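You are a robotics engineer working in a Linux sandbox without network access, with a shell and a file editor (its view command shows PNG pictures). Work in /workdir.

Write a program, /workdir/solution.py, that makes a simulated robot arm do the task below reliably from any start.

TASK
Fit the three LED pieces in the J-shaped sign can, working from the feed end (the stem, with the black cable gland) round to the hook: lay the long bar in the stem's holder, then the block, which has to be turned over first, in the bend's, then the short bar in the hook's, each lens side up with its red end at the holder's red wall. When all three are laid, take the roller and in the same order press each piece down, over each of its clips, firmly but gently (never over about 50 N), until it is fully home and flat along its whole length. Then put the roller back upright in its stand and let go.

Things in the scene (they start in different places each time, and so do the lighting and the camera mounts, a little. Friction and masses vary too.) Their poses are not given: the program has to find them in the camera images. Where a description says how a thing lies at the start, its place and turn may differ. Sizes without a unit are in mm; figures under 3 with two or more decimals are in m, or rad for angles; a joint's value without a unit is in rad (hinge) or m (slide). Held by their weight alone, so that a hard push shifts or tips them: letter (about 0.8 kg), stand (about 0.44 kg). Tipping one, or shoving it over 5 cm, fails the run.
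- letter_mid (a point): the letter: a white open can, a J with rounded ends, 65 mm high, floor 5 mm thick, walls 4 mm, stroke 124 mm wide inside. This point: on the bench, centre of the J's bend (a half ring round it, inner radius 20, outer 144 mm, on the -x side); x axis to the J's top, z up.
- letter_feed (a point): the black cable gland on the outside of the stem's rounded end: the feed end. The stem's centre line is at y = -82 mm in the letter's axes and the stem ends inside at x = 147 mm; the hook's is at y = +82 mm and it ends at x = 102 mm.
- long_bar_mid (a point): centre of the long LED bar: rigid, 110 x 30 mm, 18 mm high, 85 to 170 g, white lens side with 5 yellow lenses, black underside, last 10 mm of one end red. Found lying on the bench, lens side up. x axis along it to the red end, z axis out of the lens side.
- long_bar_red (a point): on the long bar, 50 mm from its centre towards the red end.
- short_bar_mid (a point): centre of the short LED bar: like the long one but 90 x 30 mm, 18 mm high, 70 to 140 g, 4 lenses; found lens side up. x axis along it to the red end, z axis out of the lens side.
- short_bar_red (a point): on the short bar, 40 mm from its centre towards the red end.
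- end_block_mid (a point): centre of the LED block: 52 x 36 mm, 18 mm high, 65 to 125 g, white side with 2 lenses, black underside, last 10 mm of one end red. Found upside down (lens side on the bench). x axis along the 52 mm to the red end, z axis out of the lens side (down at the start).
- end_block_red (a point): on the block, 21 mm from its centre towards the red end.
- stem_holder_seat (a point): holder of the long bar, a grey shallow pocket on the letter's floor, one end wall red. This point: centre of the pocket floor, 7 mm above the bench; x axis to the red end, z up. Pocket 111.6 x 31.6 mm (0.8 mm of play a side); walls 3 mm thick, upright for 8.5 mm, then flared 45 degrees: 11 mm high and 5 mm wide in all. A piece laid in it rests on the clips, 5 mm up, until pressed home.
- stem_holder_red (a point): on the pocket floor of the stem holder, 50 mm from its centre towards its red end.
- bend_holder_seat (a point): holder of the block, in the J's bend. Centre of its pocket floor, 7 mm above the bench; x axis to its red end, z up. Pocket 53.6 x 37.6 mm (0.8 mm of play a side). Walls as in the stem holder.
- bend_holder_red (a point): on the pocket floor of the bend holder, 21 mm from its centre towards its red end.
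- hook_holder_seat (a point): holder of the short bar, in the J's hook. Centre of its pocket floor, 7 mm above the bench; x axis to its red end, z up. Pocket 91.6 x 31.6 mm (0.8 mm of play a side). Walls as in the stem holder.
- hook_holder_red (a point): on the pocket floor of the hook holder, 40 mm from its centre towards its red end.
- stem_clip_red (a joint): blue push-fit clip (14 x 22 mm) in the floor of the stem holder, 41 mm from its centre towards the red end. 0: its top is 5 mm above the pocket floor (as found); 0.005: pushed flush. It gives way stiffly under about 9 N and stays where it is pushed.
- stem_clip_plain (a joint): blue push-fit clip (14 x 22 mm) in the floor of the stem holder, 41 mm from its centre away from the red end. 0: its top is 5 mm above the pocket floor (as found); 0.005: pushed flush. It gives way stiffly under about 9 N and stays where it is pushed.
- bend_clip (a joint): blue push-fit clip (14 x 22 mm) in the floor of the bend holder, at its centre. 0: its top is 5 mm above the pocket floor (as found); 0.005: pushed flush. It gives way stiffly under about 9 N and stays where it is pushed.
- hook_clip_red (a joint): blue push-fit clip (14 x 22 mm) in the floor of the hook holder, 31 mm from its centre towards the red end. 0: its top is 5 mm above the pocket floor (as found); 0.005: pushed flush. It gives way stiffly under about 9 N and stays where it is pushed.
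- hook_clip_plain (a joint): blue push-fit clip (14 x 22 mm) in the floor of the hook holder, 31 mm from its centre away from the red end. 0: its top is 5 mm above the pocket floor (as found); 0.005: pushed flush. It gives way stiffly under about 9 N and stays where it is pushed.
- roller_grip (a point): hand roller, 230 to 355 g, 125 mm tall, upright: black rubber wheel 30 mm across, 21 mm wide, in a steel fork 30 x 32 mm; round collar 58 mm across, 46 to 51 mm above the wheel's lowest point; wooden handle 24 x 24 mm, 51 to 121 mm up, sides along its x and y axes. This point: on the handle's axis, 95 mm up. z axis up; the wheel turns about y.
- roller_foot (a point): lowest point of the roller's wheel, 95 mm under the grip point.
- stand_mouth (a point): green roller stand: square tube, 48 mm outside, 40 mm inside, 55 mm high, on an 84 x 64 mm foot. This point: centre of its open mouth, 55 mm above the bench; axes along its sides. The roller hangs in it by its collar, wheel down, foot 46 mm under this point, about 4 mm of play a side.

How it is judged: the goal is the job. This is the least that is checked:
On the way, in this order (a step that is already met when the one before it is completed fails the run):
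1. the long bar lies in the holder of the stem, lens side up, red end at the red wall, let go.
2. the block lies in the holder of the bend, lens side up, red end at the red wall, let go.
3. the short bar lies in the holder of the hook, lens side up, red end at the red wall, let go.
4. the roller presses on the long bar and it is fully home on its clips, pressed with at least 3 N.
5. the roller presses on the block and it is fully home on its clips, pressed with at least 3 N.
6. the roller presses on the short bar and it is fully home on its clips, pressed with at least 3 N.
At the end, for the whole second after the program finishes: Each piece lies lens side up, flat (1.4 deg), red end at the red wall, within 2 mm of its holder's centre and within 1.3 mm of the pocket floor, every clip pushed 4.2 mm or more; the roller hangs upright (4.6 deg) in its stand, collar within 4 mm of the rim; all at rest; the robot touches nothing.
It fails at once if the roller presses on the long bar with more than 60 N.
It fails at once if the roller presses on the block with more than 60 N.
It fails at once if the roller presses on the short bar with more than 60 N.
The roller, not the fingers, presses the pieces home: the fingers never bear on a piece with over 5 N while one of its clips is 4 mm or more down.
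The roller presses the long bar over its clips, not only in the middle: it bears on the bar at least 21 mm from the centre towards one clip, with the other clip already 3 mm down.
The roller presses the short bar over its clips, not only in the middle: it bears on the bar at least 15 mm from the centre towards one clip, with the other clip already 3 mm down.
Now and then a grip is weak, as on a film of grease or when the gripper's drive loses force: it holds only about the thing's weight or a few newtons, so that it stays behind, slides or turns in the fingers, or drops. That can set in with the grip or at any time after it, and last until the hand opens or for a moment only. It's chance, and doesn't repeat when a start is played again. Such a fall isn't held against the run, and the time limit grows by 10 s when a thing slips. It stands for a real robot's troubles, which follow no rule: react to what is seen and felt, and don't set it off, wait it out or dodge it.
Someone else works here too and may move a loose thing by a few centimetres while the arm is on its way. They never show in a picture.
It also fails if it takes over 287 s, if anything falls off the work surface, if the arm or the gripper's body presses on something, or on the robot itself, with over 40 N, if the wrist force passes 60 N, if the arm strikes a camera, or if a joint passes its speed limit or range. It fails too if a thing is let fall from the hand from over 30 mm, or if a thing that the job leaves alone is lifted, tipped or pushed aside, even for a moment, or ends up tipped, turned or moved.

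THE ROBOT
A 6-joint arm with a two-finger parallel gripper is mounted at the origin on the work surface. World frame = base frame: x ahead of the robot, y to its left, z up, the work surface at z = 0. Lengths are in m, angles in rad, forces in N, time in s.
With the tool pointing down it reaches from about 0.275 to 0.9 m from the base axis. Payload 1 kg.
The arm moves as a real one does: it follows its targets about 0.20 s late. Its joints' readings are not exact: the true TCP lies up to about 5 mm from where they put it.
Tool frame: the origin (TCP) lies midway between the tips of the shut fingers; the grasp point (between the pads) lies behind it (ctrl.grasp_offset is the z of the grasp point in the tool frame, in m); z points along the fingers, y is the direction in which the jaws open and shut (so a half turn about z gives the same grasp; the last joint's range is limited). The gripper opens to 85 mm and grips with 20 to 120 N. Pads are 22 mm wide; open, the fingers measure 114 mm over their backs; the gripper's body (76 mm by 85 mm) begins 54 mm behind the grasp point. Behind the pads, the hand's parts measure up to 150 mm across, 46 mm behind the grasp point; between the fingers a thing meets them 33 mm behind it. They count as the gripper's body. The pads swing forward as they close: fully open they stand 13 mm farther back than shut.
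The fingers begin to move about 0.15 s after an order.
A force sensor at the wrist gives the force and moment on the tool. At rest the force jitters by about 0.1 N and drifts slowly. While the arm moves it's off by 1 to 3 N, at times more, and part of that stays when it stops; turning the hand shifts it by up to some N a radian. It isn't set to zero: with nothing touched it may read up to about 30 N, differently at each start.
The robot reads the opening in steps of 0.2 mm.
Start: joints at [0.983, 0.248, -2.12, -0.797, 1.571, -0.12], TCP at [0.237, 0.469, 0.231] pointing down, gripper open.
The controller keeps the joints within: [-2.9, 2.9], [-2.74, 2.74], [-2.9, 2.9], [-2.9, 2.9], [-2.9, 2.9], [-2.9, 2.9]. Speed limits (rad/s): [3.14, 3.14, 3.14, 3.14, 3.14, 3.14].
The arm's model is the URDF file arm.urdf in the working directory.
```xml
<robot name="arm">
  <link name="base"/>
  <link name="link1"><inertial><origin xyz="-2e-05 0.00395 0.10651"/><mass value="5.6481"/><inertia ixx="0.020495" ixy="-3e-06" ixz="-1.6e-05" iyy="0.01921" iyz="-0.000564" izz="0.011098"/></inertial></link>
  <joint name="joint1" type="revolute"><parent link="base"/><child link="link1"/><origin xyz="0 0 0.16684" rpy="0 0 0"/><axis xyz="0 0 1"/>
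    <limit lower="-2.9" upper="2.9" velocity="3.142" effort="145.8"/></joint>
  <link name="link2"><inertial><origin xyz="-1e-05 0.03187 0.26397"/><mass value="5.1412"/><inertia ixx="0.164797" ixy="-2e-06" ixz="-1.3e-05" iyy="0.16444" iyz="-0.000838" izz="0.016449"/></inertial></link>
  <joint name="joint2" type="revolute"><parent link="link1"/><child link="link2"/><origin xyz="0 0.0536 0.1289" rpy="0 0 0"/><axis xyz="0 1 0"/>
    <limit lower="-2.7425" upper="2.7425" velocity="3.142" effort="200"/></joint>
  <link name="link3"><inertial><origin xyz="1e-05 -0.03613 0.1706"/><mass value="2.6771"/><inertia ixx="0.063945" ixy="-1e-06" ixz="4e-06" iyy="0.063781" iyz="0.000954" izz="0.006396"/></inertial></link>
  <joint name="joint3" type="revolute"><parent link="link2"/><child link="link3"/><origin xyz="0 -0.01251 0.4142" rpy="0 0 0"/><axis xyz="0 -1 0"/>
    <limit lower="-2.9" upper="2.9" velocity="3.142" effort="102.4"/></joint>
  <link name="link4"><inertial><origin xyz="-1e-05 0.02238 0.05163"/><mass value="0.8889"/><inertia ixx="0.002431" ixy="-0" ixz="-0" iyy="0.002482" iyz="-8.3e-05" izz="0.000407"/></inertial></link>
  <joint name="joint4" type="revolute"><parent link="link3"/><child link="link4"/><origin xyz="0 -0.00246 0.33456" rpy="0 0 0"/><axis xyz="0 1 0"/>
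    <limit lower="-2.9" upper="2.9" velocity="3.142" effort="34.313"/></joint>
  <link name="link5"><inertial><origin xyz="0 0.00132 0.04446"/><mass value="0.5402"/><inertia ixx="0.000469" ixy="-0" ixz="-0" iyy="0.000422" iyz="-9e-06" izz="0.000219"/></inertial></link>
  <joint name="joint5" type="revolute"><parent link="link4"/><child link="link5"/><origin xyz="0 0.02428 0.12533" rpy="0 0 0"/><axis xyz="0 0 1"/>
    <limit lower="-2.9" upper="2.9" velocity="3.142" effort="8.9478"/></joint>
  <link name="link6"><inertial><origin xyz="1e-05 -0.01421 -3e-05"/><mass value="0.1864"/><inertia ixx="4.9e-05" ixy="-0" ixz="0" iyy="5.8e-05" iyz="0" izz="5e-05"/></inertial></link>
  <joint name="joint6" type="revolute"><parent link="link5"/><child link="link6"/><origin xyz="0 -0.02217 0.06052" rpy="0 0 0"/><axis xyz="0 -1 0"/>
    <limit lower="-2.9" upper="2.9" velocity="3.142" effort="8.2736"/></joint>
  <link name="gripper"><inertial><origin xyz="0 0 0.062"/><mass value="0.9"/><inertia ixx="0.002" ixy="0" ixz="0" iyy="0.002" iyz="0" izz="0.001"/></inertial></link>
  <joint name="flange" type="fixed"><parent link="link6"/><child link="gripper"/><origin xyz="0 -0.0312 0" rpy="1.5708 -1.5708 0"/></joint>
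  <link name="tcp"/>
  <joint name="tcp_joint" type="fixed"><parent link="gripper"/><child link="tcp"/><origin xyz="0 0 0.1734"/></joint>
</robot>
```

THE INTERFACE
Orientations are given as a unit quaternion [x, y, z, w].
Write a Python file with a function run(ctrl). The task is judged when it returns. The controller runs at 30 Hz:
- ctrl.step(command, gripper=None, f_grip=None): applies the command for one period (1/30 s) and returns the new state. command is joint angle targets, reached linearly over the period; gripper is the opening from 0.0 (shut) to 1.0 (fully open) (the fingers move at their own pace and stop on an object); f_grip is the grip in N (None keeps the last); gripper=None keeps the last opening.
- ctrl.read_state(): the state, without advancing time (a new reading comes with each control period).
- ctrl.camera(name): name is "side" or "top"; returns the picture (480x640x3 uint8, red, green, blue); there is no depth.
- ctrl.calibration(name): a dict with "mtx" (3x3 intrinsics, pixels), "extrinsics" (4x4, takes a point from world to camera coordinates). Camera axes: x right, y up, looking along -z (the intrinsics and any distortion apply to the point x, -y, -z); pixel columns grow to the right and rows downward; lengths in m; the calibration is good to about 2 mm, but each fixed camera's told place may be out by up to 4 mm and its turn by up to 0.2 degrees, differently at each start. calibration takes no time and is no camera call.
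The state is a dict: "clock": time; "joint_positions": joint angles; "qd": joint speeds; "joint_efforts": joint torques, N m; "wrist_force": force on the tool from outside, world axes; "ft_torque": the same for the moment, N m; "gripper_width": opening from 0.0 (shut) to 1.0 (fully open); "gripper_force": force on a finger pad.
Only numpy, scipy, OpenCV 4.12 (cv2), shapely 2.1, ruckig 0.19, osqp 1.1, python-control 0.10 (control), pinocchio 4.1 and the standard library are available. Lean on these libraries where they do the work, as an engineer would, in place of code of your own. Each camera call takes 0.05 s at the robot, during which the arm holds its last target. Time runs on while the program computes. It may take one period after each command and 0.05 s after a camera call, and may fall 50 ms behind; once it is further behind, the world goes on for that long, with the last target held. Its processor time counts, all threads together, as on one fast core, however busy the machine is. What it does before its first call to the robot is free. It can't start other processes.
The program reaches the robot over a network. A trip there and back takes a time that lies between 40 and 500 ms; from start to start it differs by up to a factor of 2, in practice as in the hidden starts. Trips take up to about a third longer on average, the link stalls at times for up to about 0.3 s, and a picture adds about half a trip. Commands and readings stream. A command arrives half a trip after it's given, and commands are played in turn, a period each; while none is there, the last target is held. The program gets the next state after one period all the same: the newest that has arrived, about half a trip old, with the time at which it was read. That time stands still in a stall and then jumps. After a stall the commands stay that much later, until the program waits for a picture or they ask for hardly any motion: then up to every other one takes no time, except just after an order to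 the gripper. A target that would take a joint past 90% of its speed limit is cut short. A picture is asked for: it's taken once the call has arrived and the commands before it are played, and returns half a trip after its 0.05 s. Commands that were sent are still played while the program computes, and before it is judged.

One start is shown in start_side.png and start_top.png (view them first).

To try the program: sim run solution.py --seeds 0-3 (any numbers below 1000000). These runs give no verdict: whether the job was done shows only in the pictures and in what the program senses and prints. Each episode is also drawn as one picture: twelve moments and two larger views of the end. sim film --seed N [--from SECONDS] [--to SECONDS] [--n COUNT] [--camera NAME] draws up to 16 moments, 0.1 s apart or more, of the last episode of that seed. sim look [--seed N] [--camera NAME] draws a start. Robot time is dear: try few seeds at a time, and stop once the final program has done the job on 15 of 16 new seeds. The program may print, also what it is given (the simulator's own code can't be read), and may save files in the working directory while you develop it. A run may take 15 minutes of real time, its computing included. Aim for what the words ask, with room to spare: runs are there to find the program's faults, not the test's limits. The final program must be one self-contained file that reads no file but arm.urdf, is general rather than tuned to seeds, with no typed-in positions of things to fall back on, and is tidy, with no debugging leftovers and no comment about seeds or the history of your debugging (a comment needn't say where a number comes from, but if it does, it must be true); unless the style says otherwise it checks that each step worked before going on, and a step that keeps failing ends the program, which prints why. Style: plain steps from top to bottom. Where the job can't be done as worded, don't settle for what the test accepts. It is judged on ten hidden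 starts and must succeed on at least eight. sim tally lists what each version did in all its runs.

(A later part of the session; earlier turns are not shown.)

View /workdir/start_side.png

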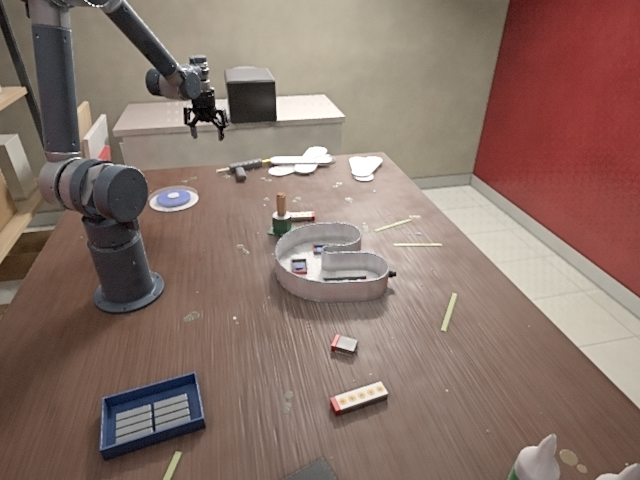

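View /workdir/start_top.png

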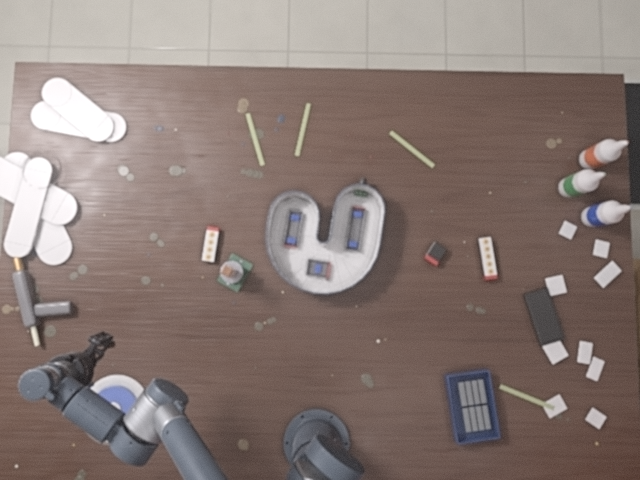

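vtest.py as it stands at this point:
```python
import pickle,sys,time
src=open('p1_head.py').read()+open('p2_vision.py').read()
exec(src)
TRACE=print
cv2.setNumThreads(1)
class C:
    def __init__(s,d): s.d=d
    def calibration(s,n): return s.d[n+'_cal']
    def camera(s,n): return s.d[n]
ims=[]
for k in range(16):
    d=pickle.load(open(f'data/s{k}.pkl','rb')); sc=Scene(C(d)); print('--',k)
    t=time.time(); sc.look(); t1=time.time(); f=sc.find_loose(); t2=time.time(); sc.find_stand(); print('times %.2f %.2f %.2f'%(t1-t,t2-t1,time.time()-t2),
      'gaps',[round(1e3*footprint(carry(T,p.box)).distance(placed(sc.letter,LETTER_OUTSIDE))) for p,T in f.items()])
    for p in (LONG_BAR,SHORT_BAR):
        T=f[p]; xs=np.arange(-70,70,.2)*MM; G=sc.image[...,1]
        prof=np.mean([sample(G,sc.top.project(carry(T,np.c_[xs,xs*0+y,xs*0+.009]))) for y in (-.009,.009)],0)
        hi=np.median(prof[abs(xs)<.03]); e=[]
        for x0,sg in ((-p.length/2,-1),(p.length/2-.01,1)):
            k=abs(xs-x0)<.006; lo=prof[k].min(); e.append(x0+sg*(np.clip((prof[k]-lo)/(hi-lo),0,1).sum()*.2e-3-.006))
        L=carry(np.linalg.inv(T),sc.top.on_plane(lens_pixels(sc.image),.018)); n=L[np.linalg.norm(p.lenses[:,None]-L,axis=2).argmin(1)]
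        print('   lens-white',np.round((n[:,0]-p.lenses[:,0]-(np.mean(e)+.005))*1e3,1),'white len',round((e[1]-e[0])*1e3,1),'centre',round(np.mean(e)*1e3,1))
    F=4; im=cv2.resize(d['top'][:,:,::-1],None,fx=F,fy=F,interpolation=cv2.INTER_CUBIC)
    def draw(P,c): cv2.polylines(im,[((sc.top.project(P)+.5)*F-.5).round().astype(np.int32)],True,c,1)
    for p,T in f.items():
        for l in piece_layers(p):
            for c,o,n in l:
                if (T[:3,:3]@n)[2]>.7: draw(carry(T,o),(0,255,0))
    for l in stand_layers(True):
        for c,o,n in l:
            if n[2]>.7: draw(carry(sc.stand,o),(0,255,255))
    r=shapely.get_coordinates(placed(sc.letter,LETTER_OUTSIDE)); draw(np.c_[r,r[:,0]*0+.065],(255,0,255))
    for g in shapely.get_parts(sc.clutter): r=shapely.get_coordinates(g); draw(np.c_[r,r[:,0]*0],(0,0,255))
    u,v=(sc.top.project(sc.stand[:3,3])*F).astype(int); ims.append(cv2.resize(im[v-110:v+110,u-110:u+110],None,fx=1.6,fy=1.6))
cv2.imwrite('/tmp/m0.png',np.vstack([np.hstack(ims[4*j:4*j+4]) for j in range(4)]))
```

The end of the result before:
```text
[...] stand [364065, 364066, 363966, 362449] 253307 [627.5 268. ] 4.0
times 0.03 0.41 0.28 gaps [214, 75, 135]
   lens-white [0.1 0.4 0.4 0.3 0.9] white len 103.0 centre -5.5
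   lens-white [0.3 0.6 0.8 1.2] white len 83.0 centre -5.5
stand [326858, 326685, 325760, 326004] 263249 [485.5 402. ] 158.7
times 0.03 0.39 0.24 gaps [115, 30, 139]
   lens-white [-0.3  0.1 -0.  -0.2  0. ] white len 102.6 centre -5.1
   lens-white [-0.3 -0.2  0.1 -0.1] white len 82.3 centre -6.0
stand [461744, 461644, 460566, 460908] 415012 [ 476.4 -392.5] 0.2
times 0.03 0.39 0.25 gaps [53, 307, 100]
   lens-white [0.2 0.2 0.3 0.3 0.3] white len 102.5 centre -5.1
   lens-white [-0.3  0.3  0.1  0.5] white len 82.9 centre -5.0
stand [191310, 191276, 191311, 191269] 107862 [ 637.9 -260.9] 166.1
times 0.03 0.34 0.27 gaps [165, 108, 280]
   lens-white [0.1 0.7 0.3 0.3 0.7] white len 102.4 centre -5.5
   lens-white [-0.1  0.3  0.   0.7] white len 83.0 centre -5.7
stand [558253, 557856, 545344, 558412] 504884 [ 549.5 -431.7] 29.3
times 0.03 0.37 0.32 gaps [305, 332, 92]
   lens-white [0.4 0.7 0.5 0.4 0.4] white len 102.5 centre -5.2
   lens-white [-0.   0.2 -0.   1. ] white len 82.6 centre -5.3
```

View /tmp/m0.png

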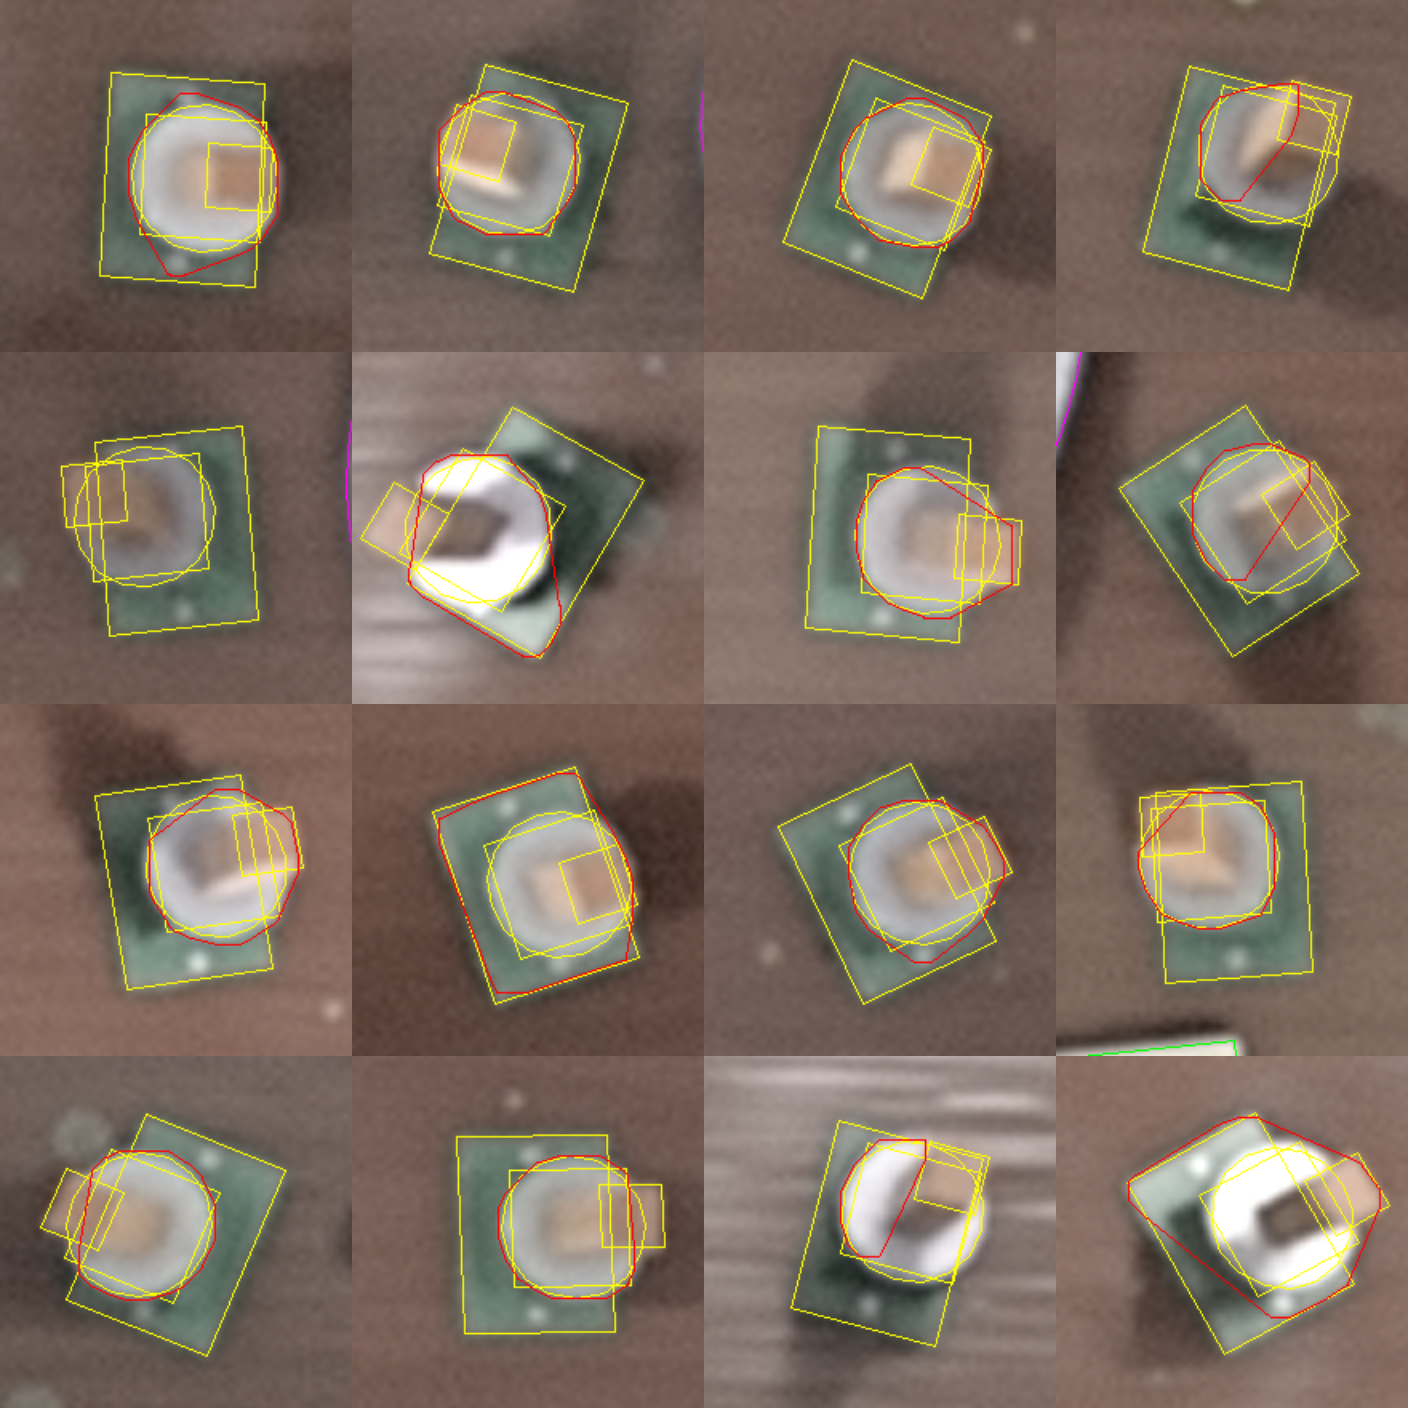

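```bash
cd /workdir; cat > p3_arm.py <<'E'
# ---------------------------------------------------------------- moving

PERIOD = 1 / 30
FULL_OPENING = 85 * MM
STIFFNESS = 11 / MM              # of the arm against the bench, as measured
DELAY = 0.28                     # from a command to the reading that shows it
JOINT_LOW = np.array([-2.85, -2.7, -2.8, -2.2, -2.85, -2.85])
JOINT_HIGH = np.array([2.85, 2.7, 0.0, 2.2, 2.85, 2.85])


class Arm:
    """Takes tool poses in the top camera's idea of the world and corrects them by `offset`."""

    def __init__(self, ctrl):
        self.model = pin.buildModelFromUrdf("arm.urdf")
        self.data = self.model.createData()
        self.tcp = self.model.getFrameId("tcp")
        self.ctrl = ctrl
        self.state = ctrl.read_state()
        self.target = np.array(self.state["joint_positions"])
        self.offset = np.zeros(3)                        # arm's reading minus camera's place
        self.offset_cov = np.eye(2) * (5 * MM) ** 2      # of its x and y
        self.twist = 0.0                                 # the same for turns about z
        self.opening = FULL_OPENING
        self.held_width = None

    def forward(self, joints):
        pin.framesForwardKinematics(self.model, self.data, joints)
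        return self.data.oMf[self.tcp].homogeneous

    def inverse(self, tool, joints):
        for _ in range(30):
            now = self.forward(joints)
            error = np.r_[tool[:3, 3] - now[:3, 3], pin.log3(tool[:3, :3] @ now[:3, :3].T)]
            if np.abs(error).max() < 1e-6:
                return joints
            jacobian = pin.computeFrameJacobian(self.model, self.data, joints, self.tcp,
                                                pin.LOCAL_WORLD_ALIGNED)
            step = np.linalg.lstsq(jacobian, error, rcond=None)[0]
            joints = joints + step * min(1, 0.5 / np.abs(step).max())
        return None

    def joints_for(self, tool, spare=0.0):
        """Elbow-up joint angles for a tool pose, or None if there are none within the limits."""
        tool = shifted(turned(tool, self.twist * UP), self.offset)
        bearing = np.arctan2(tool[1, 3], tool[0, 3]) - 0.1
        joints = self.inverse(tool, np.array([bearing, 0.45, -2.2, -1.08, np.pi / 2, bearing - yaw_of(tool)]))
        if joints is None:
            return None
        joints[5] = (joints[5] + np.pi) % (2 * np.pi) - np.pi
        within = np.all(joints > JOINT_LOW + spare) and np.all(joints < JOINT_HIGH - spare)
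        return joints if within and self.wrist(joints)[:, 2].min() > 60 * MM else None

    def wrist(self, joints):
        """Points that enclose the wrist's links."""
        self.forward(joints)
        cube = corners([-65 * MM] * 3, [65 * MM] * 3)
        return np.vstack([self.data.oMi[joint].translation + cube for joint in (4, 6)])

    def tool_at(self, joints):
        return turned(shifted(self.forward(joints), -self.offset), -self.twist * UP)

    @property
    def tool(self):
        return self.tool_at(self.target)

    @property
    def height(self):
        return self.tool_at(self.state["joint_positions"])[2, 3]

    @property
    def width(self):
        return self.state["gripper_width"] * FULL_OPENING

    def step(self, joints=None, **gripper):
        self.target = self.target if joints is None else joints
        self.state = self.ctrl.step(self.target, **gripper)
        TRACE_STEP(self)
        if self.held_width is not None and self.width < self.held_width - 5 * MM:
            self.held_width = None
            raise Retry("it slipped out of the fingers")

    def path(self, start, end):
        """Joint angles as a function of progress: round the base, height and reach changing evenly."""
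        places = [self.forward(joints)[:3, 3] for joints in (start, end)]
        polar = np.array([(np.hypot(x, y), np.arctan2(y, x), z) for x, y, z in places])

        def at(progress):
            joints = start + progress * (end - start)
            reach, bearing, z = polar[0] + progress * (polar[1] - polar[0])
            tool = self.forward(joints)
            tool[:3, 3] = reach * np.cos(bearing), reach * np.sin(bearing), z
            solved = self.inverse(tool, joints)
            return joints if solved is None else solved

        return at, np.linalg.norm(places[1] - places[0])

    def move(self, tool):
        end = self.joints_for(tool)
        if end is None:
            raise Retry("a pose is out of the arm's reach")
        at, distance = self.path(self.target, end)
        scale = max(distance / 0.45, np.abs(end - self.target).max() / 1.8, 1e-3)
        request, timing = ruckig.InputParameter(1), ruckig.Trajectory(1)
        request.current_position, request.target_position = [0.0], [scale]
        request.max_velocity, request.max_acceleration, request.max_jerk = [1.0], [2.5], [12.0]
        ruckig.Ruckig(1).calculate(request, timing)
        for time in np.arange(PERIOD, timing.duration + PERIOD, PERIOD):
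            self.step(at(timing.at_time(min(time, timing.duration))[0][0] / scale))

    def move_to_height(self, z):
        self.move(at_height(self.tool, z))

    def settle(self):
        """Wait until the arm has reached its target; give the force read there."""
        forces = []
        for _ in range(60):
            self.step()
            if np.abs(self.state["joint_positions"] - self.target).max() < 0.002:
                forces.append(self.state["wrist_force"][2])
                if len(forces) == 5:
                    break
        return np.mean(forces[-3:] or self.state["wrist_force"][2])

    def push_down(self, lowest, limit, until, steps=1):
        """Sink until the force has been over `until` for some steps; give the height or None.

        The target never leads the last reading by more than what yields the force `limit`,
        so neither the delay nor a stall of the link makes the arm push harder than that.
        """
        rest, start = self.settle(), self.tool
        z, pace, count = start[2, 3], limit / STIFFNESS / DELAY * PERIOD, 0
        for _ in range(int((z - lowest) / pace * 2) + 90):
            force = self.state["wrist_force"][2] - rest
            count = count + 1 if force > until else 0
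            if count >= steps:
                TRACE("  contact z %.2f F %.1f" % ((self.height + force / STIFFNESS) * 1e3, force), np.round(self.state["wrist_force"], 1))
                return self.height + force / STIFFNESS
            if self.height < lowest + 0.3 * MM:
                return None
            z = np.clip(max(self.height - (limit - force) / STIFFNESS, lowest), z - pace, z + pace)
            tool = shifted(turned(at_height(start, z), self.twist * UP), self.offset)
            self.step(self.inverse(tool, self.target))
        return None

    def set_opening(self, opening):
        self.opening, self.held_width = min(opening, FULL_OPENING), None
        self.step(gripper=self.opening / FULL_OPENING)

    def wait_for_fingers(self):
        """Wait until fresh readings show the fingers at rest."""
        widths, start = {}, self.state["clock"]
        for _ in range(90):
            self.step()
            widths[self.state["clock"]] = self.width
            if self.state["clock"] > start + 0.55 and np.ptp(list(widths.values())[-4:]) < 0.3 * MM:
                return

    def grip(self, width, force):
        self.step(gripper=0.0, f_grip=force)
        self.wait_for_fingers()
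        TRACE("  grip width %.1f force %.1f" % (self.width * 1e3, self.state["gripper_force"]))
        if abs(self.width - width) > 3 * MM:
            self.let_go(self.opening)
            raise Retry("the fingers did not close on it squarely")
        self.held_width = self.opening = self.width

    def let_go(self, opening):
        self.set_opening(opening)
        self.wait_for_fingers()


# ---------------------------------------------------------------- planning

def set_back(opening):
    """How far the fingertips stand behind the TCP; their links swing on an arc."""
    return 57.2 * MM - np.sqrt((57.5 * MM) ** 2 - (opening / 2 - 5.5 * MM) ** 2)


def hand_parts(opening):
    """Points on the two fingers and on the gripper's body, in tool axes."""
    back, gap = set_back(opening) / MM, opening / 2 / MM
    depth = np.r_[np.arange(0, 120, 3.0) + back]
    stations = np.array([0, 37, 45, 57]) + back
    outer = np.interp(depth, [*stations, 90], [gap + 14.5, gap + 14.5, gap + 32, gap + 33, max(68, gap + 33)])
    breadth = np.interp(depth, stations, [11, 13, 15, 20])
    finger = np.vstack([np.c_[side * breadth, y, -depth] for side in (-1, 1) for y in (outer, 0 * depth + gap)])
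    body = np.array([(x, y, -d) for x in (-38, 38) for y in (-43, 43) for d in range(72, 230, 6)])
    return [finger * MM, finger * (MM, -MM, MM), body * MM]


def lowest_point(tool, opening):
    return min(carry(tool, part)[:, 2].min() for part in hand_parts(opening))


def obstacles(scene, but=None):
    """Outlines and heights of everything on the bench but one piece, or "stand"."""
    things = [(placed(scene.letter, LETTER_WALL | GLAND), LETTER_HEIGHT + 3 * MM)]
    for piece in PIECES:
        top = CLIP_TOP + PIECE_HEIGHT if piece in scene.laid else HOLDER_TOP
        things.append((holder_outline(piece, scene.letter), top + MM))
    for piece, frame in scene.loose.items():
        if piece is not but:
            box = carry(frame, piece.box)
            things.append((footprint(box), box[:, 2].max() + 3 * MM))
    if but != "stand":
        centre = shapely.Point(scene.stand[:2, 3])
        things += [(footprint(carry(scene.stand, STAND_FOOT)), 10 * MM),
                   (centre.buffer(34 * MM), STAND_HEIGHT + 8 * MM),
                   (centre.buffer(19 * MM), HANGING_FOOT + ROLLER_HEIGHT + 4 * MM)]
    return things


def clearance(arm, joints, parts, things, headroom=0.0):
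    """The least sideways gap between the things and those parts of the hand that are below them."""
    tool = arm.tool_at(joints)
    gap = 1.0
    for points in [carry(tool, part) for part in parts] + [arm.wrist(joints)]:
        for outline, height in things:
            low = points[points[:, 2] < height + headroom]
            if len(low):
                gap = min(gap, footprint(low).distance(outline))
    return gap


def travel(arm, scene, goal, load=None, but=None):
    """Go to a tool pose at the lowest height that clears everything on the way."""
    parts = hand_parts(max(arm.opening, arm.width)) + ([] if load is None else [load])
    things, start = obstacles(scene, but), arm.tool
    for height in (0.06, 0.11, 0.14, 0.175, 0.21, 0.25):
        ends = [at_height(tool, max(tool[2, 3], height)) for tool in (start, goal)]
        joints = [arm.joints_for(tool) for tool in ends]
        if joints[0] is None or joints[1] is None:
            continue
        at, distance = arm.path(*joints)
        stations = np.linspace(0, 1, 8 + int(distance / 0.04))
        if all(clearance(arm, at(s), parts, things, 12 * MM) > 30 * MM for s in stations):
            break
    if ends[0][2, 3] > start[2, 3]:
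        arm.move(ends[0])
    arm.move(ends[1])
    if ends[1][2, 3] > goal[2, 3]:
        arm.move(goal)


def pointing_down(position, yaw):
    return flat(*position, yaw) @ pose(turn=(np.pi, 0, 0))


@dataclass
class Grip:
    tool: np.ndarray             # with the fingers shut on the piece
    in_hand: np.ndarray          # the piece's pose in tool axes
    width: float
    opening: float
    after: np.ndarray            # how the piece is to lie when let go, but for its place and yaw
    room: float = 0.0            # the error of place that the approach allows


def turns_to_go(piece, frame):
    """How far a piece is from lying lens side up: a rank that each quarter turn must lower."""
    red_up, _, lens_up = frame[2, :3].round()
    if lens_up:
        return 0 if lens_up > 0 else 3
    if piece is BLOCK:
        return 4 if red_up else 1
    return {1: 1, 0: 2, -1: 4}[red_up]


def possible_grips(piece, frame, margins, plain=False):
    """Ways to take a piece, the more natural first: from above, or slanted for a quarter turn."""
    half, box = piece.half, carry(frame, piece.box)
    support, height = box[:, 2].min(), np.ptp(box[:, 2])
    level_axes = np.argsort(np.abs(frame[2, :3]))[:2]
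    styles = [(1, 0, 0), (-1, 0, 0), (0, 0, 0)]
    if not plain:
        styles += [(0, slide, roll) for roll in (0, 0.2, -0.2) for slide in (0, 0.3, -0.3, 0.6, -0.6)][1:]
    for (slant, slide, roll), margin, (across, along), sign in itertools.product(
            styles, margins, itertools.permutations(level_axes), (1, -1)):
        width, jaw = 2 * half[across], sign * frame[:3, across]
        if width > 60 * MM:
            continue
        upright = pointing_down(frame[:3, 3], np.arctan2(jaw[1], jaw[0]) + np.pi / 2)
        if slant:
            aside, above = slant * max(half[along] - 20 * MM, 13 * MM - half[along]), max(2 * MM, height - 28 * MM)
        else:
            aside, above = slide * half[along], max(8.5 * MM, height - 20 * MM)
        square = upright @ pose((aside, 0, 0), (0, -slant * np.pi / 4, 0)) @ pose((0, 0, set_back(width)))
        square = shifted(square, (support + above - lowest_point(square, width)) * UP)
        yield Grip(square @ pose(turn=(roll, 0, 0)), np.linalg.inv(square) @ frame, width,
                   min(width + 2 * margin, FULL_OPENING), turned(frame, slant * np.pi / 2 * jaw),
                   margin - 15 * MM * abs(roll))


def views_of(scene, tool):
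    """Two slanted poses above a tool pose in which the top camera sees the held piece's lenses."""
    above = at_height(tool, 0.11)
    _, y, z = scene.top.centre - above[:3, 3]
    return [turned(above, (side * 0.75 - np.arctan2(y, z), 0, 0)) for side in (1, -1)]


def tool_in_holder(scene, piece, in_hand):
    return scene.letter @ piece.laid @ np.linalg.inv(in_hand)


def makes_progress(arm, scene, piece, frame, grip):
    """Whether a grip lets the arm lay the piece in its holder, or turn it nearer to lens side up."""
    if turns_to_go(piece, frame):
        return turns_to_go(piece, grip.after) < turns_to_go(piece, frame)
    if turns_to_go(piece, grip.after) or abs(grip.width - piece.width) > MM:
        return False
    tool = tool_in_holder(scene, piece, grip.in_hand)
    return all(arm.joints_for(goal, 0.05) is not None for goal in [tool] + views_of(scene, tool))


def on_bench(piece, frame):
    return carry(frame, piece.box)[:, 2].min() < MM


def feels_for_bench(piece, frame):
    """Whether the open fingers can reach down past the piece and touch the bench."""
    return on_bench(piece, frame) and frame[2, 3] < 20 * MM


def best_grip(arm, scene, piece, frame, grips, wanted, spare=0.03):
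    """The first of the grips with the wanted room round the fingers, else the roomiest, or None."""
    things, best = obstacles(scene, piece), None
    for grip in grips:
        deepest = grip.tool
        if feels_for_bench(piece, frame):
            deepest = shifted(deepest, -lowest_point(deepest, grip.opening) * UP)
        joints = arm.joints_for(deepest, spare) if best is None or grip.room > best.room else None
        if joints is None:
            continue
        parts = hand_parts(grip.opening)
        grip.room = min(grip.room, clearance(arm, joints, parts, things))
        if clearance(arm, joints, parts, [(scene.clutter, 15 * MM)]) < 5 * MM:
            grip.room -= 5 * MM
        if grip.room >= wanted:
            return grip
        if best is None or grip.room > best.room + 0.5 * MM:
            best = grip
    return best


def choose_grip(arm, scene, piece):
    """A grip, and whether it makes progress; if not, it serves to bring the piece into the open."""
    frame = scene.loose[piece]
    wanted = min(5 * MM + 1.5 * np.sqrt(arm.offset_cov.diagonal().max()), 12 * MM)
    grips = list(possible_grips(piece, frame, (max(wanted, 10 * MM), 8 * MM, 6 * MM, 4 * MM)))
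    useful = best_grip(arm, scene, piece, frame,
                       (grip for grip in grips if makes_progress(arm, scene, piece, frame, grip)), wanted)
    if useful is not None and useful.room >= 0.65 * wanted:
        return useful, True
    other = best_grip(arm, scene, piece, frame, (grip for grip in grips if lies_alike(grip.after, frame)), wanted)
    if useful is not None and useful.room > MM and (other is None or other.room < useful.room + 2 * MM):
        return useful, True
    if other is None or other.room <= 0:
        raise Failed(f"there is no room for the fingers round the {piece.name}")
    return other, False


def free_place(arm, scene, piece, grip):
    """A pose on the open bench in which to put the piece down and from which work can go on."""
    things = obstacles(scene, piece) + [(scene.clutter, 15 * MM)]
    taken = shapely.union_all([outline for outline, _ in things] + [placed(scene.letter, LETTER_OUTSIDE)])
    spots = np.array([(reach * np.cos(bearing), reach * np.sin(bearing))
                      for reach in np.arange(0.44, 0.67, 0.03) for bearing in np.arange(-0.9, 0.91, 0.06)])
    free = np.minimum(shapely.distance(taken, shapely.points(spots)), piece.length / 2 + 70 * MM)
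    cost = np.linalg.norm(spots - scene.loose[piece][:2, 3], axis=1) - 8 * free
    parts = hand_parts(grip.opening) + [carry(grip.in_hand, piece.box)]
    yaws = sorted(np.arange(-6, 6) * np.pi / 6, key=abs)
    for spot, yaw in itertools.product(spots[np.argsort(cost)[:40]], yaws):
        frame = resting(piece, turned(grip.after, yaw * UP))
        frame[:2, 3] = spot
        joints = arm.joints_for(frame @ np.linalg.inv(grip.in_hand), 0.1)
        if joints is None or clearance(arm, joints, parts, things) < 20 * MM:
            continue
        onward = (grip for grip in possible_grips(piece, frame, [12 * MM], plain=True)
                  if makes_progress(arm, scene, piece, frame, grip))
        onward = best_grip(arm, scene, piece, frame, onward, 12 * MM, spare=0.15)
        if onward is not None and onward.room >= 12 * MM:
            return frame
    raise Failed(f"there is no free place on the bench for the {piece.name}")


E
cat > p4_steps.py <<'E'
# ---------------------------------------------------------------- laying the pieces

PIECE_GRIP_FORCE = 40
ROLLER_GRIP_FORCE = 70
PRESS_FORCE = 24


def stand_back(arm, scene, toward=None):
    """Draw the hand in near the base, where the arm hides nothing from the cameras."""
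    tool = arm.tool
    x, y = tool[:2, 3] if toward is None else (tool[:2, 3] + toward[:2, 3]) / 2
    bearing = np.arctan2(y, x)
    spin = np.clip(arm.target[5], -2.4, 2.4)
    goal = pointing_down((0.29 * np.cos(bearing), 0.29 * np.sin(bearing), 0.23), bearing - 0.14 - spin)
    if scene.stand is None:
        arm.move(goal)
    else:
        travel(arm, scene, goal)
    arm.settle()


def pick_up(arm, scene, piece, grip):
    frame = scene.loose[piece]
    box = carry(frame, piece.box)
    tips = lowest_point(grip.tool, grip.opening) - grip.tool[2, 3]      # relative to the TCP
    over = box[:, 2].max() - tips
    arm.set_opening(grip.opening)
    travel(arm, scene, at_height(grip.tool, over + 40 * MM), but=piece)
    arm.settle()
    if scene.has_moved(box):
        raise Retry("it is no longer where it was seen")

    arm.move_to_height(over + (6 if on_bench(piece, frame) else 14) * MM)
    if feels_for_bench(piece, frame):
        touch = arm.push_down(-tips - 9 * MM, limit=24, until=2.5)
        if touch is None or touch + tips > 9 * MM:
            raise Retry("the fingers did not come down on the bench beside it")
        arm.offset[2] += touch + tips
        TRACE("  dz %.2f at" % (arm.offset[2] * 1e3), np.round(frame[:2, 3], 3))
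    elif arm.push_down(grip.tool[2, 3], limit=20, until=2.5) is not None:
        raise Retry("the fingers came down on something")
    arm.move(grip.tool)
    arm.grip(grip.width, PIECE_GRIP_FORCE)


def put_on_bench(arm, scene, piece, grip, place):
    tool = place @ np.linalg.inv(grip.in_hand)
    travel(arm, scene, shifted(tool, 16 * MM * UP), carry(grip.in_hand, piece.box), but=piece)
    scene.loose[piece] = place
    touch = arm.push_down(tool[2, 3] - 12 * MM, limit=18, until=2.5)
    TRACE("  put down, expected %.1f" % (tool[2, 3] * 1e3))
    if touch is not None:
        arm.move_to_height(touch + 0.2 * MM)
    arm.let_go(grip.opening)


def measure_grip(arm, scene, piece, grip):
    """Show the piece to the top camera from two sides, above its holder.

    Updates the arm's offset and gives the piece's pose in the hand, or None if it is not found.
    """
    views = views_of(scene, tool_in_holder(scene, piece, grip.in_hand))
    views.sort(key=lambda view: abs(arm.joints_for(view)[0] - arm.target[0]))
    tools, images = [], []
    for view in views:
        if tools:
            arm.move(view)
        else:
            travel(arm, scene, view, carry(grip.in_hand, piece.box), but=piece)
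        arm.settle()
        tools.append(arm.tool_at(arm.state["joint_positions"]))
        images.append(scene.picture())
    TRACE_SAVE("show", dict(tools=tools, images=images, in_hand=grip.in_hand, piece=piece.name, tool=grip.tool, cov=arm.offset_cov))

    def in_hand(x):
        """x: changes of the arm's offset (2) and twist; the piece's slide (2) and turn on the pads."""
        slide = x[3] + grip.tool[:2, 0] @ x[:2]          # an unknown offset also spoiled the pick
        return pose((slide, 0, x[4]), (0, x[5], 0)) @ grip.in_hand

    def points(x, tool, marks):
        return carry(turned(shifted(tool, (-x[0], -x[1], 0)), -x[2] * UP) @ in_hand(x), marks)

    # Search coarsely: lenses must fall on lens-like spots and the red end on red.
    red_end = [(piece.length / 2 - RED_LENGTH / 2, 0, PIECE_HEIGHT / 2)]
    shifts = np.array(list(itertools.product(*[np.arange(-15, 15.1, 1.5) * MM] * 2, [0.0])))
    maps = [(np.clip(lensness(image) / 8, 0, 1), np.clip(blur(redness(image), 1.2) / 70, 0, 1)) for image in images]
    trials = []
    for sink, turn in itertools.product(np.arange(-8, 9, 4) * MM, np.arange(-3, 4) * 0.08):
        x = np.array([0, 0, 0, 0, sink, turn])
        score = sum(sample(feature, scene.top.project(points(x, tool, marks) + shifts[:, None])).sum(1)
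                    for tool, features in zip(tools, maps)
                    for feature, marks in zip(features, (piece.lenses, red_end)))
        trials.append((score.max() - abs(sink) / (20 * MM) - abs(turn), x, shifts[score.argmax()]))
    _, x, shift = max(trials, key=lambda trial: trial[0])

    # Then fit the lenses that each view shows.
    matches = []
    for tool, image in zip(tools, images):
        seen = lens_pixels(image)
        gaps = np.linalg.norm(scene.top.project(points(x, tool, piece.lenses) + shift)[:, None] - seen, axis=2)
        shown = gaps.min(1) < 1.8
        matches.append((tool, piece.lenses[shown], seen[gaps.argmin(1)[shown]]))
    counts = [len(lenses) for _, lenses, _ in matches]
    TRACE("  show", counts, np.round(x * 1e3), np.round(shift * 1e3, 1))
    if min(counts) < 1 or sum(counts) < min(piece.lens_count, 3):
        return None
    trust = np.linalg.cholesky(np.linalg.inv(arm.offset_cov + np.eye(2) * MM ** 2)).T
    spread = np.array([0.005, 3 * MM, 2 * MM, 0.05])

    def misfit(x):
        pixels = [(scene.top.project(points(x, tool, lenses)) - seen).ravel() for tool, lenses, seen in matches]
        return np.r_[np.concatenate(pixels) / 0.2, trust @ x[:2], x[2:] / spread]

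    fit = least_squares(misfit, x, x_scale=[MM, MM, 0.01, MM, MM, 0.01])
    TRACE("  fit", np.round(fit.x * 1e3, 1), "res", np.round(fit.fun[:-6] * 0.2, 2))
    if np.abs(fit.fun[:-6]).max() * 0.2 > 1.0:
        return None
    arm.offset[:2] += fit.x[:2]
    arm.twist += fit.x[2]
    arm.offset_cov = np.linalg.inv(fit.jac.T @ fit.jac)[:2, :2]
    TRACE("  offset", np.round(arm.offset * 1e3, 1), "sd", np.round(np.sqrt(arm.offset_cov.diagonal()) * 1e3, 1), "twist %.4f" % arm.twist)
    return in_hand(fit.x)


def feel_way_in(arm, goal, start, step, slack, **push):
    """Lower what is held to a tool pose. Where it catches on the mouth, try a step to each side."""
    for x, y in ((0, 0), (1, 0), (-1, 0), (0, 1), (0, -1), (1, 1), (-1, -1), (1, -1), (-1, 1)):
        arm.move(shifted(goal @ pose((x * step, y * step, 0)), start * UP))
        touch = arm.push_down(goal[2, 3] - 8 * MM, **push)
        TRACE("  feel", x, y, None if touch is None else round((touch - goal[2, 3]) * 1e3, 2))
        if touch is None:
            return False
        arm.move_to_height(touch)
        if touch < goal[2, 3] + slack:
            return True
        start = touch - goal[2, 3] + 3 * MM
        arm.move_to_height(touch + 3 * MM)
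    return False


def put_in_holder(arm, scene, piece, grip):
    """Lay the held piece on its clips and let go; False if it is still in the hand."""
    in_hand = measure_grip(arm, scene, piece, grip)
    if in_hand is None:
        return False
    grip.in_hand = in_hand
    tool = tool_in_holder(scene, piece, in_hand)
    if lowest_point(tool, grip.width) < HOLDER_TOP + 0.5 * MM or tool[2, 2] > -np.cos(0.25):
        return False
    arm.move(at_height(tool, 0.10))
    arm.settle()
    if scene.has_moved(scene.letter_box()):
        return False
    if not feel_way_in(arm, tool, 11 * MM, 1.8 * MM, 2.4 * MM, limit=9, until=4):
        arm.move_to_height(0.11)
        return False
    arm.let_go(grip.width + 12 * MM)
    scene.loose[piece] = scene.letter @ piece.laid
    return True


def lay(arm, scene, piece):
    """Look, then do the next thing the piece needs, until it is seen lying in its holder."""
    troubles = 0
    for _ in range(12):
        try:
            scene.look(covered=piece)
            lenses = scene.lenses_in_holder(piece)
            if lenses is not None:
                del scene.loose[piece]
                scene.laid[piece] = lenses
                scene.remember_letter()
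                print(f"The {piece.name} lies in its holder.")
                return
            scene.find_stand()
            if piece not in scene.find_loose():
                raise Retry("it is not to be seen")

            grip, useful = choose_grip(arm, scene, piece)
            TRACE("grip", piece.name, useful, "room %.1f open %.0f" % (grip.room * 1e3, grip.opening * 1e3), np.round(grip.tool[:3, 2], 2), np.round(arm.joints_for(grip.tool), 2))
            for_holder = useful and not turns_to_go(piece, scene.loose[piece])
            place = None if for_holder else free_place(arm, scene, piece, grip)
            pick_up(arm, scene, piece, grip)
            if place is not None:
                put_on_bench(arm, scene, piece, grip, place)
            elif not put_in_holder(arm, scene, piece, grip):
                put_on_bench(arm, scene, piece, grip, free_place(arm, scene, piece, grip))
                raise Retry("it could not be brought into its holder, so it was put down")
        except Retry as trouble:
            print(f"Laying the {piece.name}: {trouble}.")
            troubles += 1
            if troubles == 6:
                break
        stand_back(arm, scene, scene.loose[piece] if scene.stand is not None else None)
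    raise Failed(f"the {piece.name} could not be laid in its holder")


# ---------------------------------------------------------------- pressing them home

def take_roller(arm, scene):
    """Lift the roller out of its stand; give the pose of its foot in tool axes."""
    stand_back(arm, scene, scene.stand)
    scene.look()
    scene.find_stand()
    foot = scene.stand @ pose(HANGING_FOOT * UP)
    height = HANGING_FOOT + ROLLER_GRIP + arm.ctrl.grasp_offset + 2 * MM
    # The jaws close along the wheel's way, so that the pads keep it from rolling aside.
    tools = [pointing_down((*foot[:2, 3], height), yaw_of(foot) + side * np.pi / 2) for side in (1, -1)]
    tools = [tool for tool in tools if arm.joints_for(tool, 0.1) is not None]
    if not tools:
        raise Failed("the roller is out of reach")
    tool = min(tools, key=lambda tool: abs(arm.joints_for(tool)[5]))

    top = HANGING_FOOT + ROLLER_HEIGHT
    arm.set_opening(HANDLE_WIDTH + 36 * MM)
    travel(arm, scene, at_height(tool, top + 35 * MM))
    arm.settle()
    if scene.has_moved(carry(foot, np.vstack([FORK, HANDLE]))):
        raise Retry("the roller is no longer where it was seen")
    arm.move_to_height(top)
    if arm.push_down(top - 12 * MM, limit=20, until=2.5) is not None:
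        raise Retry("a finger came down on the roller's handle")
    arm.move(tool)
    arm.grip(HANDLE_WIDTH, ROLLER_GRIP_FORCE)
    in_hand = np.linalg.inv(tool) @ foot
    arm.move_to_height(LETTER_HEIGHT + 25 * MM + in_hand[2, 3])
    return in_hand


def roller_at(arm, scene, in_hand, x, y, z):
    """The tool pose that puts the roller's foot at a point of the letter, its wheel along the bars."""
    tools = [scene.letter @ flat(x, y, z, yaw) @ np.linalg.inv(in_hand) for yaw in (0, np.pi)]
    reachable = [(abs(joints[5] - arm.target[5]), i) for i, joints in enumerate(map(arm.joints_for, tools))
                 if joints is not None]
    if not reachable:
        raise Failed("the letter is out of the roller's reach")
    return tools[min(reachable)[1]]


def press(arm, tool, reach):
    """Press down firmly at a tool pose; give how far above it the roller came to rest."""
    touch = arm.push_down(tool[2, 3] - reach, limit=PRESS_FORCE, until=PRESS_FORCE - 4, steps=10)
    TRACE("  press", None if touch is None else round((touch - tool[2, 3]) * 1e3, 2))
    if touch is None:
        raise Retry("the roller gave way in the fingers")
    return touch - tool[2, 3]


def press_home(arm, scene, in_hand, waiting):
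    """Press the waiting pieces home in turn, and strike each off the list once it is."""
    arm.settle()
    scene.look()
    floor = roller_at(arm, scene, in_hand, -68 * MM, -75 * MM, FLOOR_TOP)
    travel(arm, scene, at_height(floor, arm.tool[2, 3]), but="stand")
    arm.settle()
    if scene.has_moved(scene.letter_box()):
        raise Retry("the letter is no longer where it was seen")

    # A press on the letter's bare floor is the gauge for the heights of the pieces.
    arm.move(shifted(floor, 45 * MM * UP))
    gauge = press(arm, floor, 12 * MM)
    if abs(gauge) > 4 * MM:
        raise Retry("the roller has slid in the fingers")
    clear = floor[2, 3] + gauge + CLIP_TOP + PIECE_HEIGHT - FLOOR_TOP + 7 * MM
    arm.move_to_height(clear)

    for piece in PIECES:
        if piece not in waiting:
            if piece is BLOCK:       # the way to the hook leads round the bend
                arm.move(at_height(roller_at(arm, scene, in_hand, *piece.seat[:2], 0), clear))
            continue
        heights = {}
        # A bar tips while its first clip goes down, so that clip gets a second press.
        for clip in piece.clips + piece.clips[:-1]:
            x, y, _ = carry(piece.laid, (clip, 0, 0))
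            home = roller_at(arm, scene, in_hand, x, y, POCKET_FLOOR + PIECE_HEIGHT + gauge)
            arm.move(at_height(home, clear))
            heights[clip] = press(arm, home, 6 * MM)
            if heights[clip] < -2.5 * MM:
                raise Retry("the roller has slid in the fingers")
            arm.move_to_height(clear)
        if max(heights.values()) > 1.8 * MM:
            raise Retry(f"the {piece.name} did not go fully home")
        waiting.remove(piece)
        print(f"The {piece.name} is pressed home.")


def return_roller(arm, scene, in_hand):
    arm.move_to_height(LETTER_HEIGHT + 25 * MM + in_hand[2, 3])
    lifted_from = scene.stand
    for _ in range(3):
        arm.move(at_height(roller_at(arm, scene, in_hand, -82 * MM, 0, 0), arm.tool[2, 3]))
        arm.settle()
        scene.look()
        scene.find_stand(with_roller=False)
        stand = scene.stand
        if np.linalg.norm(stand[:3, 3] - lifted_from[:3, 3]) < 3 * MM:
            stand = lifted_from
        elif stand[:3, 0] @ lifted_from[:3, 0] < 0:
            stand = turned(stand, np.pi * UP)
        tool = stand @ pose(HANGING_FOOT * UP) @ np.linalg.inv(in_hand)
        arm.move(at_height(tool, arm.tool[2, 3]))
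        arm.settle()
        if scene.has_moved(carry(stand, np.vstack([STAND_FOOT, STAND_TUBE]))):
            continue
        if feel_way_in(arm, tool, 60 * MM, 3.5 * MM, 15 * MM, limit=20, until=7):
            arm.let_go(HANDLE_WIDTH + 30 * MM)
            arm.move_to_height(HANGING_FOOT + ROLLER_HEIGHT + 20 * MM)
            return
        arm.move_to_height(LETTER_HEIGHT + 25 * MM + in_hand[2, 3])
    raise Failed("the roller does not go into its stand")


def press_all(arm, scene):
    """Press the pieces home. After any trouble the roller goes back and is taken afresh."""
    waiting = list(PIECES)
    for _ in range(4):
        try:
            in_hand = take_roller(arm, scene)
            try:
                press_home(arm, scene, in_hand, waiting)
            finally:
                if arm.held_width is not None:
                    return_roller(arm, scene, in_hand)
        except Retry as trouble:
            print(f"Pressing: {trouble}.")
        if not waiting:
            return
    raise Failed(f"the {waiting[0].name} could not be pressed home")


def check_result(arm, scene):
    stand_back(arm, scene)
    scene.look()
    scene.find_stand()
    for piece in PIECES:
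        if scene.lenses_in_holder(piece) is None:
            raise Failed(f"the {piece.name} no longer lies true in its holder")


def run(ctrl):
    arm, scene = Arm(ctrl), Scene(ctrl)
    TRACE_INIT(arm, scene)
    try:
        for piece in PIECES:
            lay(arm, scene, piece)
        press_all(arm, scene)
        check_result(arm, scene)
        print("Done: the pieces are home and the roller is back in its stand.")
    except (Failed, Retry) as reason:
        print(f"Stopped: {reason}.")
    TRACE_END()
E
cat > trace.py <<'E'

import pickle as _pk, os as _os
_T={'log':[],'n':0}
def TRACE_INIT(arm,scene):
    _T.update(arm=arm,log=[],n=0); E=scene.ctrl.calibration('top')['extrinsics']; _T['tag']='%05d'%(int(abs(E[0,3])*1e7)%100000)
    _T['dir']='runs/'+_T['tag']; _os.makedirs(_T['dir'],exist_ok=True); print('tag',_T['tag'])
    for f in _os.listdir(_T['dir']): _os.remove(_T['dir']+'/'+f)
    _T['txt']=open(_T['dir']+'/log.txt','w',buffering=1); _T['bin']=open(_T['dir']+'/steps.bin','wb',buffering=0)
    _pk.dump({n:scene.ctrl.calibration(n) for n in ('top','side')},open(_T['dir']+'/cal.pkl','wb'))
    pic=scene.picture
    def picture(name='top'):
        im=pic(name); np.save('%s/%06.1f_%s.npy'%(_T['dir'],arm.state['clock'],name),im.astype(np.uint8)); return im
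    scene.picture=picture
def TRACE(*a):
    if 'txt' in _T: _T['txt'].write('%6.1f '%_T['arm'].state['clock']+' '.join(map(str,a))+'\n')
_print=print
def print(*a):
    if 'txt' in _T: TRACE('##',*a); _print('%.1f'%_T['arm'].state['clock'],*a)
    else: _print(*a)
def TRACE_STEP(arm):
    s=arm.state
    if 'bin' in _T: _T['bin'].write(np.r_[s['clock'],arm.forward(np.array(s['joint_positions']))[:3,3],s['wrist_force'],s['ft_torque'],s['gripper_width'],s['gripper_force'],s['joint_positions']].tobytes())
def TRACE_SAVE(name,d):
    d=dict(d); d['images']=[i.astype(np.uint8) for i in d.get('images',[])]
    _pk.dump(d,open('%s/%06.1f_%s.pkl'%(_T['dir'],_T['arm'].state['clock'],name),'wb'))
def TRACE_END(): pass
E
cat > build.sh <<'E'
cat p1_head.py p2_vision.py p3_arm.py p4_steps.py > /tmp/all.py
cat /tmp/all.py trace.py > dev.py
grep -v TRACE /tmp/all.py > solution.py
E
sh build.sh
cat > ptest.py <<'E'
import pickle,time,dev
from dev import *
class C:
    grasp_offset=-0.0187
    def __init__(s,d): s.d=d
    def calibration(s,n): return s.d[n+'_cal']
    def camera(s,n): return s.d[n]
    def read_state(s): return dict(joint_positions=np.array([0.9829,0.2533,-2.1202,-0.7907,1.5708,-0.1201]),gripper_width=1.,clock=0)
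for k in range(16):
    c=C(pickle.load(open(f'data/s{k}.pkl','rb'))); sc=Scene(c); arm=Arm(c); sc.look(); sc.find_stand(); sc.find_loose(); out=[]
    for p in PIECES:
        while True:
            t=time.time(); g,u=choose_grip(arm,sc,p); out.append('%s%s r%.0f o%.0f %s'%(p.name[0],'+' if u else '-',g.room*1e3,g.opening*1e3,'T' if g.tool[2,2]>-.9 else 'R' if g.tool[2,2]>-.99 else ''))
            if u and not turns_to_go(p,sc.loose[p]): out[-1]+=' %.2fs'%(time.time()-t); break
            sc.loose[p]=free_place(arm,sc,p,g); out[-1]+=' %.2fs'%(time.time()-t)
        del sc.loose[p]; arm.offset_cov=np.eye(2)*(3e-3 if p is LONG_BAR else 1e-3)**2
    print(k,' | '.join(out))
print(arm.joints_for(pointing_down((.29,0,.23),-.14)))
E
OMP_NUM_THREADS=1 OPENBLAS_NUM_THREADS=1 python ptest.py
```

```text
0 l+ r12 o54  0.03s | b+ r10 o72 T 0.07s | b+ r10 o72 T 0.07s | b+ r10 o56  0.06s | s+ r10 o50  0.03s
1 l+ r9 o54 R 0.12s | b+ r10 o72 T 0.07s | b+ r10 o72 T 0.07s | b+ r10 o56  0.05s | s+ r10 o50  0.03s
2 l+ r12 o54  0.03s | b+ r10 o72 T 0.09s | b+ r10 o72 T 0.07s | b+ r10 o56  0.05s | s+ r10 o50  0.03s
3 l+ r12 o54  0.03s | b+ r10 o72 T 0.07s | b+ r10 o72 T 0.07s | b+ r10 o56  0.06s | s+ r10 o50  0.03s
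4 l+ r12 o54  0.03s | b- r10 o72  0.10s | b+ r10 o72 T 0.11s | b+ r10 o72 T 0.07s | b+ r10 o56  0.06s | s+ r10 o50  0.03s
5 l+ r12 o54  0.03s | b+ r10 o72 T 0.13s | b+ r10 o72 T 0.07s | b+ r10 o56  0.06s | s+ r10 o50  0.03s
6 l+ r12 o54  0.03s | b+ r10 o72 T 0.27s | b+ r10 o72 T 0.07s | b+ r10 o56  0.06s | s+ r10 o50  0.03s
7 l+ r12 o54  0.03s | b+ r10 o72 T 0.07s | b+ r10 o72 T 0.07s | b+ r10 o56  0.06s | s+ r10 o50  0.03s
8 l+ r12 o54  0.03s | b+ r10 o72 T 0.07s | b+ r10 o72 T 0.07s | b+ r10 o56  0.06s | s+ r10 o50  0.03s
9 l- r12 o54  0.15s | l+ r12 o54  0.03s | b+ r10 o72 T 0.07s | b+ r10 o72 T 0.07s | b+ r10 o56  0.06s | s+ r10 o50  0.03s
10 l+ r12 o54  0.03s | b+ r10 o72 T 0.08s | b+ r10 o72 T 0.07s | b+ r10 o56  0.05s | s+ r10 o50  0.03s
11 l+ r12 o54  0.05s | b+ r10 o72 T 0.17s | b+ r10 o72 T 0.07s | b+ r10 o56  0.06s | s+ r10 o50  0.03s
12 l+ r12 o54  0.03s | b+ r10 o72 T 0.13s | b+ r10 o72 T 0.07s | b+ r10 o56  0.05s | s+ r10 o50  0.03s
13 l+ r12 o54  0.03s | b+ r10 o72 T 0.07s | b+ r10 o72 T 0.07s | b+ r10 o56  0.05s | s+ r10 o50  0.03s
14 l+ r12 o54  0.03s | b+ r10 o72 T 0.07s | b+ r10 o72 T 0.07s | b+ r10 o56  0.06s | s- r10 o50  0.12s | s+ r10 o50  0.03s
15 l- r12 o54  0.13s | l+ r12 o54  0.03s | b+ r10 o72 T 0.07s | b+ r10 o72 T 0.07s | b+ r10 o56  0.05s | s+ r10 o50  0.03s
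[-0.21866834 -0.37178979 -2.67968476 -0.73709893  1.57079266 -0.07867201]
```

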